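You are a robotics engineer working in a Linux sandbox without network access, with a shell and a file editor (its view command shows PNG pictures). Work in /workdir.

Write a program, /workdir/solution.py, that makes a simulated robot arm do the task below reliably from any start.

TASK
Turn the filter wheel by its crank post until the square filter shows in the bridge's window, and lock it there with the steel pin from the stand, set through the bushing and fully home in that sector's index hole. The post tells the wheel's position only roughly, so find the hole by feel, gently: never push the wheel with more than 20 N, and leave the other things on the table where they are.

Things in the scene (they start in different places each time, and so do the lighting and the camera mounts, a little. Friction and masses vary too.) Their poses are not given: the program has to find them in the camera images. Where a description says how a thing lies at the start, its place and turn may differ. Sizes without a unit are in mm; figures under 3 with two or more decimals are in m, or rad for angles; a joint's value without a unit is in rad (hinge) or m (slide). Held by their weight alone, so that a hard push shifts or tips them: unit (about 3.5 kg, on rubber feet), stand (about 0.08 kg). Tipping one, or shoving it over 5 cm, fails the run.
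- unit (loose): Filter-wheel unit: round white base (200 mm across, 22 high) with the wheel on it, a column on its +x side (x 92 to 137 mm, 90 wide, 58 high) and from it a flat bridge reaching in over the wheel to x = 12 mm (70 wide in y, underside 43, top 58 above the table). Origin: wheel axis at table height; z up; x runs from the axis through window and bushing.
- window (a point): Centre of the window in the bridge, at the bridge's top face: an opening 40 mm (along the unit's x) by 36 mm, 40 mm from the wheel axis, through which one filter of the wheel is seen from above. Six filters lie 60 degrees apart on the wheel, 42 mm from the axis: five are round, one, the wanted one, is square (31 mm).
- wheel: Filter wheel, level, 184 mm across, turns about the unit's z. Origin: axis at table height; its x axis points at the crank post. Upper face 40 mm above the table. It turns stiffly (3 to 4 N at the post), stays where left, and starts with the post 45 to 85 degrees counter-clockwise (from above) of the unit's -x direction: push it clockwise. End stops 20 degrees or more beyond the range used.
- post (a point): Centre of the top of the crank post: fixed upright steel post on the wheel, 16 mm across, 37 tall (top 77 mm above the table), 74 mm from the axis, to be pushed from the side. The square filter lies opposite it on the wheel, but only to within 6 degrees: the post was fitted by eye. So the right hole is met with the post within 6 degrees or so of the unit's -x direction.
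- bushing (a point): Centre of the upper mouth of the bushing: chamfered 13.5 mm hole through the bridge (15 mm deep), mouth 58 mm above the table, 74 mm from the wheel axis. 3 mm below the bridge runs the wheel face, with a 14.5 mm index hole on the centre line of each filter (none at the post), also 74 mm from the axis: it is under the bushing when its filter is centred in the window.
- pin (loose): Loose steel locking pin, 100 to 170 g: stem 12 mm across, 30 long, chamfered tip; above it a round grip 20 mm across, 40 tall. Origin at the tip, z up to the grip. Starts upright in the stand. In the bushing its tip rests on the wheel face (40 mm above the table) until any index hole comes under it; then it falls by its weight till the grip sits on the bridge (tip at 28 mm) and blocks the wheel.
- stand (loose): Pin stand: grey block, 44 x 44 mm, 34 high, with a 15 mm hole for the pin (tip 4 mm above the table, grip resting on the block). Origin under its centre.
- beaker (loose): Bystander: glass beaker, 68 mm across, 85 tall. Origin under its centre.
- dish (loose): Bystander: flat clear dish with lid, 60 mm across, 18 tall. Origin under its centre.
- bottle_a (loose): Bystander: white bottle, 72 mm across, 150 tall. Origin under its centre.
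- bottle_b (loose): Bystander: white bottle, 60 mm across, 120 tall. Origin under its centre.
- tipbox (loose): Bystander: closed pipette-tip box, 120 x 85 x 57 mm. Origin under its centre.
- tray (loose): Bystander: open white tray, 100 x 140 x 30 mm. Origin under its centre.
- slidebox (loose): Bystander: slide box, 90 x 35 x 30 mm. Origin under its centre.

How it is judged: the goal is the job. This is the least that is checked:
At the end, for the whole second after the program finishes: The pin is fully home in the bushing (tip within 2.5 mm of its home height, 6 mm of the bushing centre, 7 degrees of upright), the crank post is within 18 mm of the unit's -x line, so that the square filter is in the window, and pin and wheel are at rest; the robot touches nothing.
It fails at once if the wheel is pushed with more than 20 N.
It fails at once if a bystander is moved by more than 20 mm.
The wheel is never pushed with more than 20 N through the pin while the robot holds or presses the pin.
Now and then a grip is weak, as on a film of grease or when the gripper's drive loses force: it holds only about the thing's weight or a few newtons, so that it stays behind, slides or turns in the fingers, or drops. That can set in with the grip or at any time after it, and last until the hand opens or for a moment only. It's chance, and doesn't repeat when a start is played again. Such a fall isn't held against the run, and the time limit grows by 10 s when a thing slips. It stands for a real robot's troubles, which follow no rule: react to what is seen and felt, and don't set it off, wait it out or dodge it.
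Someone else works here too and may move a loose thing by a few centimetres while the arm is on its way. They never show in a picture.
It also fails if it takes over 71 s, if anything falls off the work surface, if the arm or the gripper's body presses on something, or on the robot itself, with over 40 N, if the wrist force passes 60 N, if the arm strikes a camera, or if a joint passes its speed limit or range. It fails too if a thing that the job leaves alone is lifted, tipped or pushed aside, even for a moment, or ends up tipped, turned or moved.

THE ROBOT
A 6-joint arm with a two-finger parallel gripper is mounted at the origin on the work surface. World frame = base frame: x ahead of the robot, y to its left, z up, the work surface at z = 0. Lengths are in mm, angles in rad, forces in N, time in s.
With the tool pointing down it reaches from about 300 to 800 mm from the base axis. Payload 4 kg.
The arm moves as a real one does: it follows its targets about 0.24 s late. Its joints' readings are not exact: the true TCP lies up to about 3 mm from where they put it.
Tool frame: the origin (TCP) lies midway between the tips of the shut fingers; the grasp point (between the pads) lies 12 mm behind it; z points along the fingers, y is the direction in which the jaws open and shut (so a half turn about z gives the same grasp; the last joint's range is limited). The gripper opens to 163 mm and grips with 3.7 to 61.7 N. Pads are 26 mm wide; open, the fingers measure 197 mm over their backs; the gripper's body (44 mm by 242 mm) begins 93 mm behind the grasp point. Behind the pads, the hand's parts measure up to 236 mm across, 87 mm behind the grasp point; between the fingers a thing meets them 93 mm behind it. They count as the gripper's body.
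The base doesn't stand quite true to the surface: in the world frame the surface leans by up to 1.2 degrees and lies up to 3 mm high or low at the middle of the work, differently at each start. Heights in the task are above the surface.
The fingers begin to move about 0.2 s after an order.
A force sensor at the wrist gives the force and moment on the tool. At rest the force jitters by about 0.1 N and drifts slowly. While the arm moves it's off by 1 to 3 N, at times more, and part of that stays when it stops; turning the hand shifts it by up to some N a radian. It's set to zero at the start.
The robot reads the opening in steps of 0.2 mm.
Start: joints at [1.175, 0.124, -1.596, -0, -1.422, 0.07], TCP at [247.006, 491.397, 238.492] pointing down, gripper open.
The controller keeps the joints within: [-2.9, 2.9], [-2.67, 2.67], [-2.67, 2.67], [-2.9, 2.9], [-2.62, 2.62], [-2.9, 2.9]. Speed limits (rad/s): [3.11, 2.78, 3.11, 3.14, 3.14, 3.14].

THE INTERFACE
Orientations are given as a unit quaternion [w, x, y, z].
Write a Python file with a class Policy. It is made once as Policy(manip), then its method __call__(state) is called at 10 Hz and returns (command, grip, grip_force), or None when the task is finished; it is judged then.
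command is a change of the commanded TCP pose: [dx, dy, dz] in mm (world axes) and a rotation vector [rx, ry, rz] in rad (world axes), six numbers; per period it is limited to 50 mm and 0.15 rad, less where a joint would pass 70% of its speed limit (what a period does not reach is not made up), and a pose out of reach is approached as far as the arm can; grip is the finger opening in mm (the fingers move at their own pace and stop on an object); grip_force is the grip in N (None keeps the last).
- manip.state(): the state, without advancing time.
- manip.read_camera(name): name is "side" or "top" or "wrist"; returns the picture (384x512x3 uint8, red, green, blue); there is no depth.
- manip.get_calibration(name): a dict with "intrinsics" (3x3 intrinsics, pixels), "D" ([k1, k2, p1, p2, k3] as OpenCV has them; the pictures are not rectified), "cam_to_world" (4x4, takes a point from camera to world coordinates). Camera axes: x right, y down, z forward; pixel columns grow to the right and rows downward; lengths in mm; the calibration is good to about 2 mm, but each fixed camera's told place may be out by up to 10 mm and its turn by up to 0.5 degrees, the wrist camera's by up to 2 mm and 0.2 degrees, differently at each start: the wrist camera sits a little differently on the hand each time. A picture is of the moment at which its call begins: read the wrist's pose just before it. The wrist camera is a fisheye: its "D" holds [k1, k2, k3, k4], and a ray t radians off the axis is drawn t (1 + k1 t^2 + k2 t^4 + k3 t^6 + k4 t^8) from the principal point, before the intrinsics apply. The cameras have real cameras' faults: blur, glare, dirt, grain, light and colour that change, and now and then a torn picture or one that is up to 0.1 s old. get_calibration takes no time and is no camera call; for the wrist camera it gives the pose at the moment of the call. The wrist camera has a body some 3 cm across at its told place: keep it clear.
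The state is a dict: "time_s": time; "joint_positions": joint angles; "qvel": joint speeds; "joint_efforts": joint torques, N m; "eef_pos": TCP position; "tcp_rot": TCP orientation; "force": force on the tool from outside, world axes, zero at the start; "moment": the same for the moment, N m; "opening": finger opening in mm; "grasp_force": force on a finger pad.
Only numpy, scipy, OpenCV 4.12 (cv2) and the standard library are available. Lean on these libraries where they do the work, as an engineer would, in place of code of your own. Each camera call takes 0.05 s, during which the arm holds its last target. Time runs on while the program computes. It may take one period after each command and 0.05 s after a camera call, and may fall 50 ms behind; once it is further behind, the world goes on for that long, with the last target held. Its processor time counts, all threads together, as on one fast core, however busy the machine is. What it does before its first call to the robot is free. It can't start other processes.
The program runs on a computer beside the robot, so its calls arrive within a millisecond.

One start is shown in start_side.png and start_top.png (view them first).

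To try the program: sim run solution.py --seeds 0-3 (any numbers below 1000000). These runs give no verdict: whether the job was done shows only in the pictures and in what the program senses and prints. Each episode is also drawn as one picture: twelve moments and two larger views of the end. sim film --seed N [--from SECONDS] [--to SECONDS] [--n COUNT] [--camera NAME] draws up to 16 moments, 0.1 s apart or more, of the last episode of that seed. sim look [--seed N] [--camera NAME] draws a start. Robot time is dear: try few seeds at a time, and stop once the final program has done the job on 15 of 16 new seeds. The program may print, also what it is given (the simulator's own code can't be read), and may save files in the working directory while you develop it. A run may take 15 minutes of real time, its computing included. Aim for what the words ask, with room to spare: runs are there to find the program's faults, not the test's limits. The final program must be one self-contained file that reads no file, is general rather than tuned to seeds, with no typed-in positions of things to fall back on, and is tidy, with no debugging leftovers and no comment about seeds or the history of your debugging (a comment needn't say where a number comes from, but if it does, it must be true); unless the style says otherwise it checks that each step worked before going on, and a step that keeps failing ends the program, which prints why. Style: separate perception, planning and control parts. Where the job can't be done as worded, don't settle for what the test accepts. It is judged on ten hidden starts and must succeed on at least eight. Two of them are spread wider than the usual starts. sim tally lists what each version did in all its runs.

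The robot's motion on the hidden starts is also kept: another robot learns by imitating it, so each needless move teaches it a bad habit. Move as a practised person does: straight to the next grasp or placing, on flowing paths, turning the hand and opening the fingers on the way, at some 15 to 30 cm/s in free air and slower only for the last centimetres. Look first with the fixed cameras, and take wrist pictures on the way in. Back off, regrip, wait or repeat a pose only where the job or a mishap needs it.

View /workdir/start_side.png

View /workdir/start_top.png

```bash
cd /workdir; ls -la; sim --help; sim run --help; sim look --help; sim film --help; nproc; python3 -c "import cv2,scipy,numpy;print(cv2.__version__,scipy.__version__,numpy.__version__)"
```

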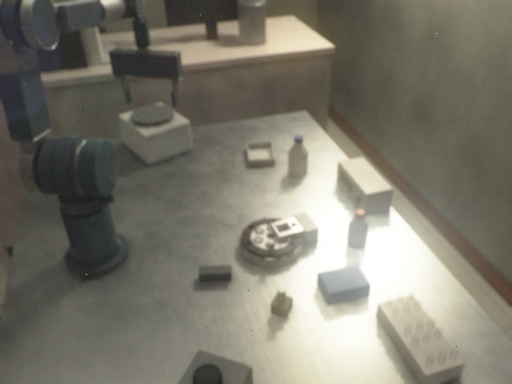

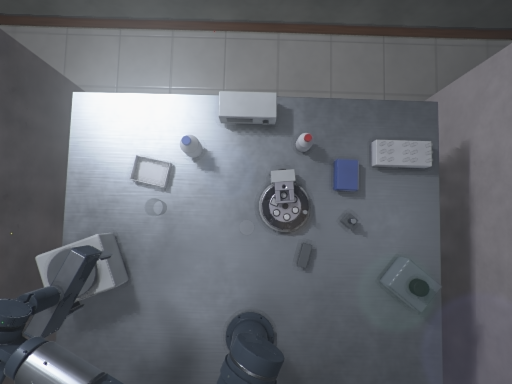

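```text
total 408
drwxr-xr-x  3 agent agent   4096 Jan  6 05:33 .
drwxr-xr-x 23 root  root    4096 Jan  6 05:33 ..
drwxr-xr-x  2 agent agent   4096 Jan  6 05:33 pics
-rw-r--r--  1 agent agent 237354 Jan  1  1970 start_side.png
-rw-r--r--  1 agent agent 165278 Jan  1  1970 start_top.png
usage: sim [-h] {run,look,film,tally} ...

positional arguments:
  {run,look,film,tally}

options:
  -h, --help            show this help message and exit
usage: sim run [-h] [--seeds SEEDS] [--film] program

positional arguments:
  program

options:
  -h, --help     show this help message and exit
  --seeds SEEDS
  --film
usage: sim look [-h] [--seed SEED] [--camera CAMERA]

options:
  -h, --help       show this help message and exit
  --seed SEED
  --camera CAMERA
usage: sim film [-h] [--seed SEED] [--from START] [--to STOP] [--n N]
                [--camera CAMERA]

options:
  -h, --help       show this help message and exit
  --seed SEED
  --from START
  --to STOP
  --n N
  --camera CAMERA
4
4.12.0 1.16.1 2.3.5
```

```bash
cd /workdir; mkdir -p dev data; cat > dev/probe.py <<'E'
import numpy as np, cv2, pickle, time, os
class Policy:
    def __init__(s,m):
        s.m=m
    def __call__(s,st):
        np.set_printoptions(precision=4,suppress=True)
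        print(st)
        d={'st':st}
        for n in ['top','side','wrist']:
            c=s.m.get_calibration(n); im=s.m.read_camera(n); d[n]=(c,im); print(n,c)
        k=len(os.listdir('data'))
        pickle.dump(d,open(f'data/p{k}.pkl','wb'))
        return None
E
sim run dev/probe.py --seeds 0-0; ls data pics; for s in 1 2 3; do sim look --seed $s; done; sim tally
```

```text
seed 0: ran (1.45 s)
  peaks (forces smoothed over 0.04 s; joint_speed as a share of its limit): {'wrist_N': 0.01, 'joint_speed': 0.0}
  printed:
    {'time_s': 0.0, 'joint_positions': array([ 1.1753,  0.1244, -1.597 ,  0.0001, -1.4218,  0.0703]), 'qvel': array([ 0.0003, -0.0002, -0.0007, -0.0002, -0.0008, -0.    ]), 'joint_efforts': array([ -0.016 , -29.0322,  23.4658,  -0.9164,  -0.0281,   0.0257]), 'eef_pos': array([246.7984, 490.9393, 237.6689]), 'tcp_rot': array([ 0.0004,  0.8512,  0.5248, -0.0007]), 'force': array([0., 0., 0.]), 'moment': array([-0.    , -0.0005,  0.0003]), 'grasp_force': 0.0, 'opening': 163.333}
    top {'intrinsics': array([[312.088,   0.   , 254.596],
           [  0.   , 311.704, 193.084],
           [  0.   ,   0.   ,   1.   ]]), 'D': array([-0.0535,  0.0622,  0.    ,  0.0009, -0.0204]), 'cam_to_world': array([[  -0.0102,   -0.998 ,    0.0626,  463.4235],
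           [  -0.9999,    0.0108,    0.0086,  -29.0061],
           [  -0.0092,   -0.0625,   -0.998 , 1216.6821],
           [   0.    ,    0.    ,    0.    ,    1.    ]])}
    side {'intrinsics': array([[487.04,   0.  , 267.66],
           [  0.  , 487.04, 199.82],
           [  0.  ,   0.  ,   1.  ]]), 'D': array([-0.0148,  0.    ,  0.    ,  0.    ,  0.    ]), 'cam_to_world': array([[    0.9581,    -0.1627,     0.2359,   176.2498],
           [   -0.2866,    -0.5443,     0.7885, -1203.6367],
           [    0.0001,    -0.823 ,    -0.5681,   929.8837],
           [    0.    ,     0.    ,     0.    ,     1.    ]])}
    wrist {'intrinsics': array([[143.776 ,   0.    , 255.7133],
           [  0.    , 143.776 , 191.1853],
           [  0.    ,   0.    ,   1.    ]]), 'D': array([ 0.0722, -0.0278,  0.0028, -0.0004]), 'cam_to_world': array([[  0.894 ,  -0.4359,  -0.1036, 274.7117],
           [ -0.448 ,  -0.8705,  -0.2037, 551.1784],
           [ -0.0014,   0.2285,  -0.9735, 411.6411],
           [  0.    ,   0.    ,   0.    ,   1.    ]])}
1 run
data:
p0.pkl

pics:
picture: /workdir/pics/look_1.png
picture: /workdir/pics/look_2.png
picture: /workdir/pics/look_3.png
version 1, dev/probe.py: 1 runs, on seeds 0; peak wrist force 0 N, highest fall 0 mm, largest shift of a thing to be left alone 0 mm
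The program as it stands hasn't run.
```

View /workdir/pics/look_1.png

View /workdir/pics/look_2.png

View /workdir/pics/look_3.png

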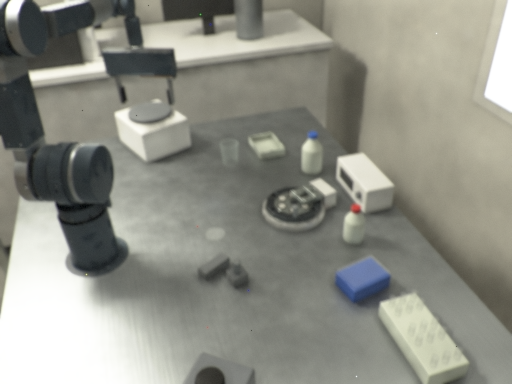

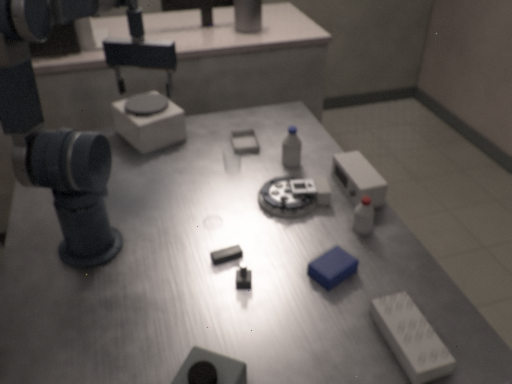

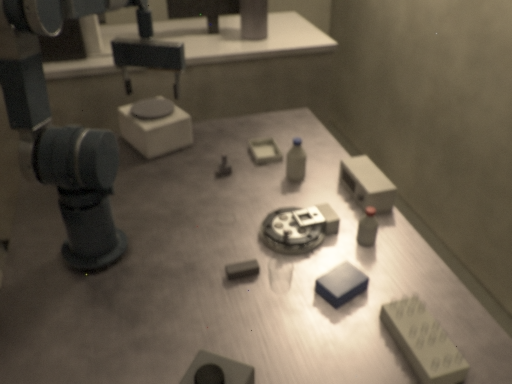

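```bash
cd /workdir; mkdir -p looks; for s in $(seq 0 23); do for c in top side; do sim look --seed $s --camera $c >/tmp/o; f=$(awk '{print $2}' /tmp/o); cp $f looks/${c}_$s.png; done; done; cat /tmp/o; sim look --seed 0 --camera wrist
python3 -c "
import cv2,numpy as np
ims=[cv2.resize(cv2.imread(f'looks/top_{s}.png')[90:310,120:400],None,fx=2,fy=2,interpolation=cv2.INTER_CUBIC) for s in range(24)]
for k in range(2):
  cv2.imwrite(f'pics/m{k}.png',np.vstack([np.hstack(ims[12*k+3*i:12*k+3*i+3]) for i in range(4)]))
"; ls pics
```

```text
picture: /workdir/pics/look_51.png
picture: /workdir/pics/look_52.png
look_1.png
look_10.png
look_11.png
look_12.png
look_13.png
look_14.png
look_15.png
look_16.png
look_17.png
look_18.png
look_19.png
look_2.png
look_20.png
look_21.png
look_22.png
look_23.png
look_24.png
look_25.png
look_26.png
look_27.png
look_28.png
look_29.png
look_3.png
look_30.png
look_31.png
look_32.png
look_33.png
look_34.png
look_35.png
look_36.png
look_37.png
look_38.png
look_39.png
look_4.png
look_40.png
look_41.png
look_42.png
look_43.png
look_44.png
look_45.png
look_46.png
look_47.png
look_48.png
look_49.png
look_5.png
look_50.png
look_51.png
look_52.png
look_6.png
look_7.png
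look_8.png
look_9.png
m0.png
m1.png
```

View /workdir/pics/m0.png

View /workdir/pics/m1.png

View /workdir/pics/look_52.png

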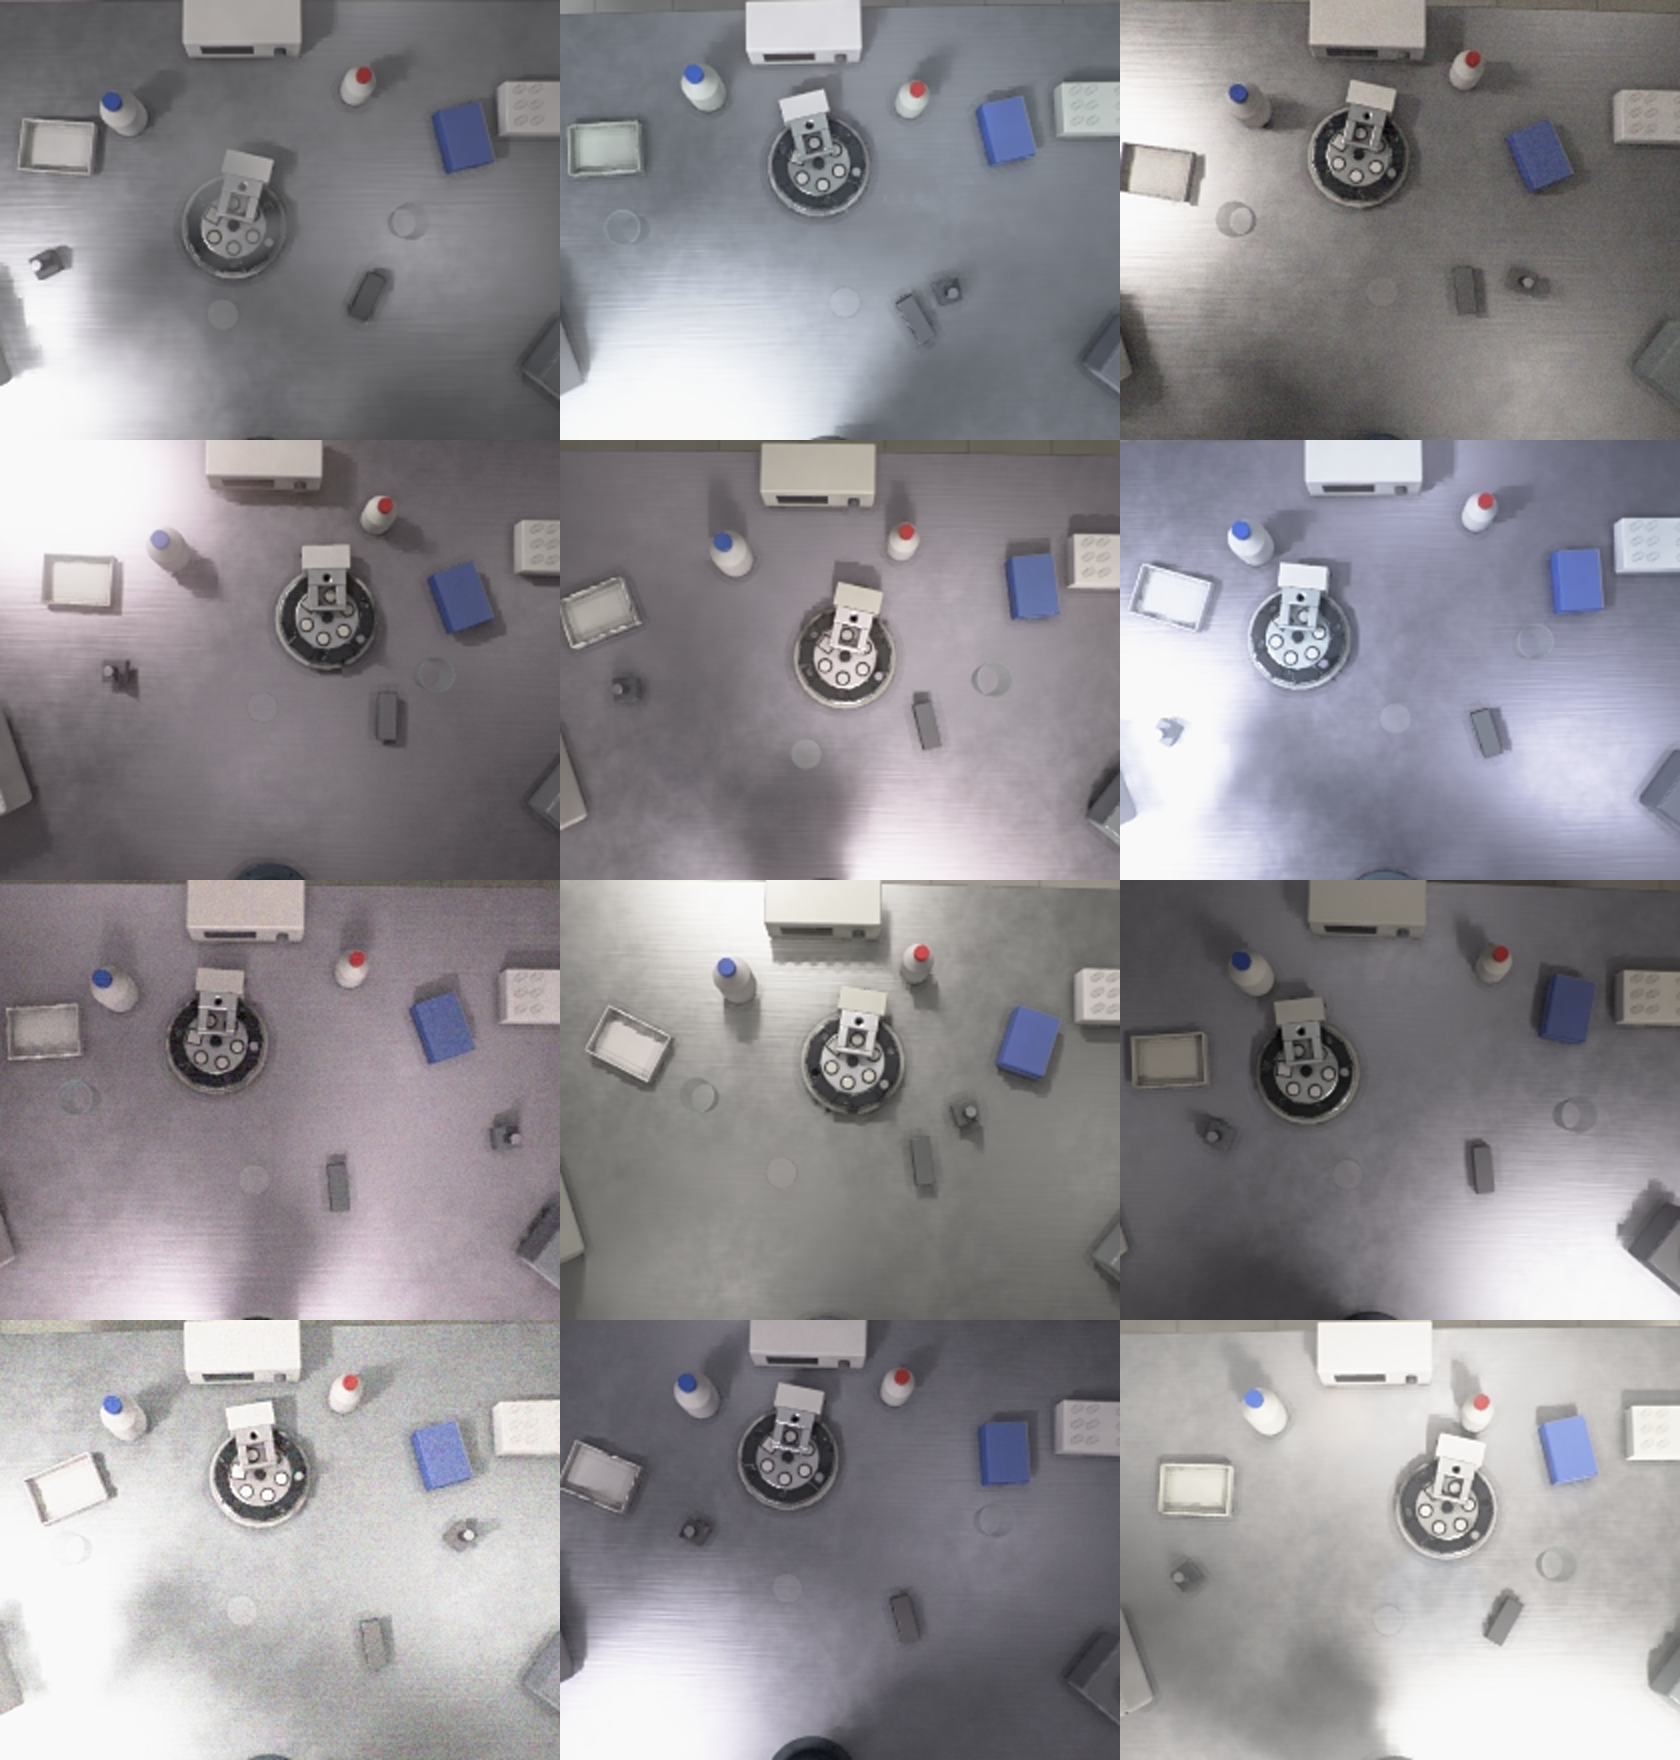

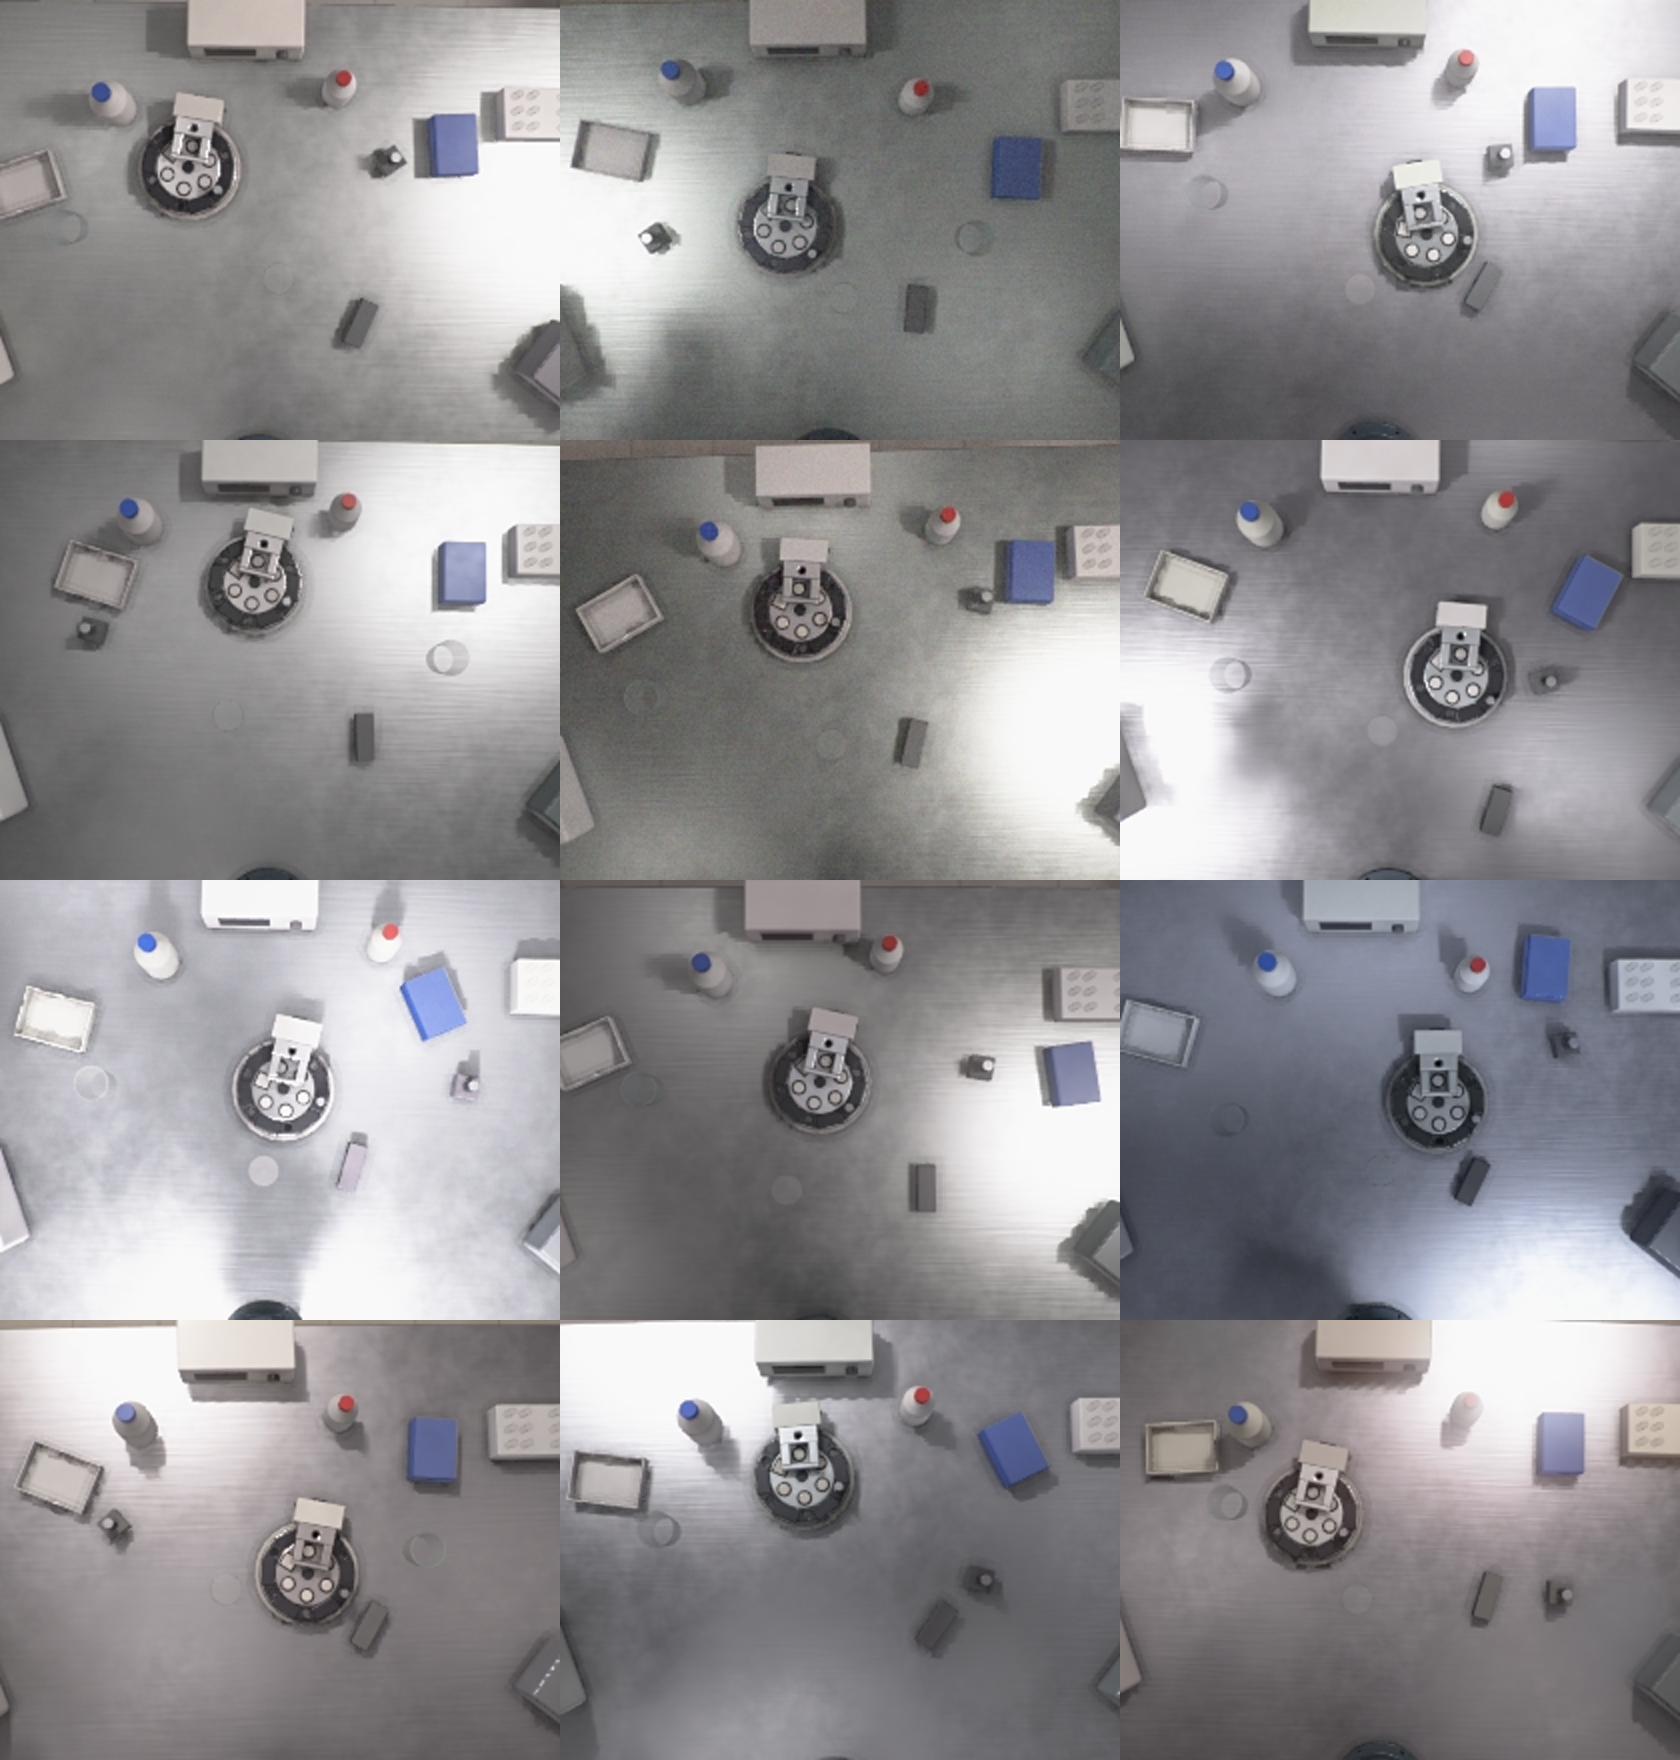

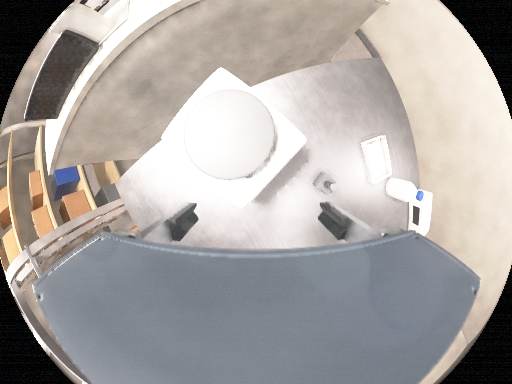

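```bash
cd /workdir; rm pics/look_*; cat > dev/geo.py <<'E'
import numpy as np, cv2
class Cam:
    def __init__(s,c,im=None):
        s.K=np.array(c['intrinsics']);s.D=np.array(c['D']);s.T=np.array(c['cam_to_world']);s.im=im
    def project(s,P):
        q=(np.asarray(P,float)-s.T[:3,3])@s.T[:3,:3]
        if len(s.D)==4:
            r=np.hypot(q[...,0],q[...,1])+1e-9;t=np.arctan2(r,q[...,2]);t2=t*t;k=s.D
            f=t*(1+t2*(k[0]+t2*(k[1]+t2*(k[2]+t2*k[3]))))/r;x=q[...,0]*f;y=q[...,1]*f
        else:
            a=q[...,0]/q[...,2];b=q[...,1]/q[...,2];r2=a*a+b*b;k1,k2,p1,p2,k3=s.D
            f=1+r2*(k1+r2*(k2+r2*k3));x=a*f+2*p1*a*b+p2*(r2+2*a*a);y=b*f+p1*(r2+2*b*b)+2*p2*a*b
        return np.stack([s.K[0,0]*x+s.K[0,2],s.K[1,1]*y+s.K[1,2]],-1)
    def back(s,uv,z):
        uv=np.array(uv,float).reshape(1,1,2)
        n=(cv2.fisheye.undistortPoints if len(s.D)==4 else cv2.undistortPoints)(uv,s.K,s.D).ravel()
        d=s.T[:3,:3]@[n[0],n[1],1];return s.T[:3,3]+d*(z-s.T[2,3])/d[2]
    def ortho(s,c,z,half,res):
        g=np.arange(-half,half+res/2,res);X,Y=np.meshgrid(c[0]+g,c[1]-g)
        uv=s.project(np.stack([X,Y,X*0+z],-1)).astype('f4')
        return cv2.remap(s.im,uv[...,0],uv[...,1],cv2.INTER_CUBIC)
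E
python3 -c "
import sys;sys.path.insert(0,'dev')
from geo import *;import pickle
d=pickle.load(open('data/p0.pkl','rb'));c=Cam(*d['top'])
print(c.back((120+233/2,90+226/2),40),c.back((120+242/2,90+186/2),58),c.back((120+36/2,90+265/2),74))
print(np.abs(d['top'][1][...,::-1].astype(int)-cv2.imread('looks/top_0.png')).mean())
"
cat > dev/fly.py <<'E'
import numpy as np, cv2, pickle
from scipy.spatial.transform import Rotation as Ro
class Policy:
    def __init__(s,m):
        s.m=m; s.g=s.run(); s.log=[]; s.shots=[]
    def __call__(s,st):
        s.st=st; s.log.append((st,getattr(s,'p',None)))
        r=next(s.g,None)
        if r is None: pickle.dump((s.log,s.shots),open('data/fly.pkl','wb'))
        return r
    def shot(s,tag):
        st=s.m.state();c=s.m.get_calibration('wrist');s.shots.append((tag,st,c,s.m.read_camera('wrist')))
    def mv(s,p,yaw,T,grip,tag):
        p0=s.p.copy();y0=s.yaw;n=int(T*10)
        for i in range(1,n+1):
            u=i/n;u=u**3*(10-15*u+6*u*u)
            q=p0+(np.array(p)-p0)*u;y=y0+(yaw-y0)*u
            c=np.r_[q-s.p,0,0,y-s.yaw];s.p=q;s.yaw=y
            if i%3==0:s.shot('m')
            yield c,grip,20
        for i in range(7): yield np.zeros(6),grip,20
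        s.shot(tag)
    def run(s):
        s.p=s.st['eef_pos'].copy();s.yaw=np.radians(63.3)
        yield from s.mv([480,0,200],1.0,2.4,45,'u1')
        yield from s.mv([460,-20,100],1.0,1,45,'u2')
        yield from s.mv([570,20,140],0,1.5,20,'u3')
        yield from s.mv([440,370,160],0.5,2,45,'s1')
        yield from s.mv([440,390,95],0.5,1,45,'s2')
E
sim run dev/fly.py --seeds 0; ls pics
```

```text
[500.42688999  49.77647005  40.        ] [574.37755634  31.27821941  58.        ] [430.94129546 411.94476686  74.        ]
0.0
seed 0: ran (14.2 s)
  peaks (forces smoothed over 0.04 s; joint_speed as a share of its limit): {'wrist_N': 0.79, 'joint_speed': 0.36}
seed 0 drawn, picture: /workdir/pics/film_2_0.png
1 run
film_2_0.png
m0.png
m1.png
```

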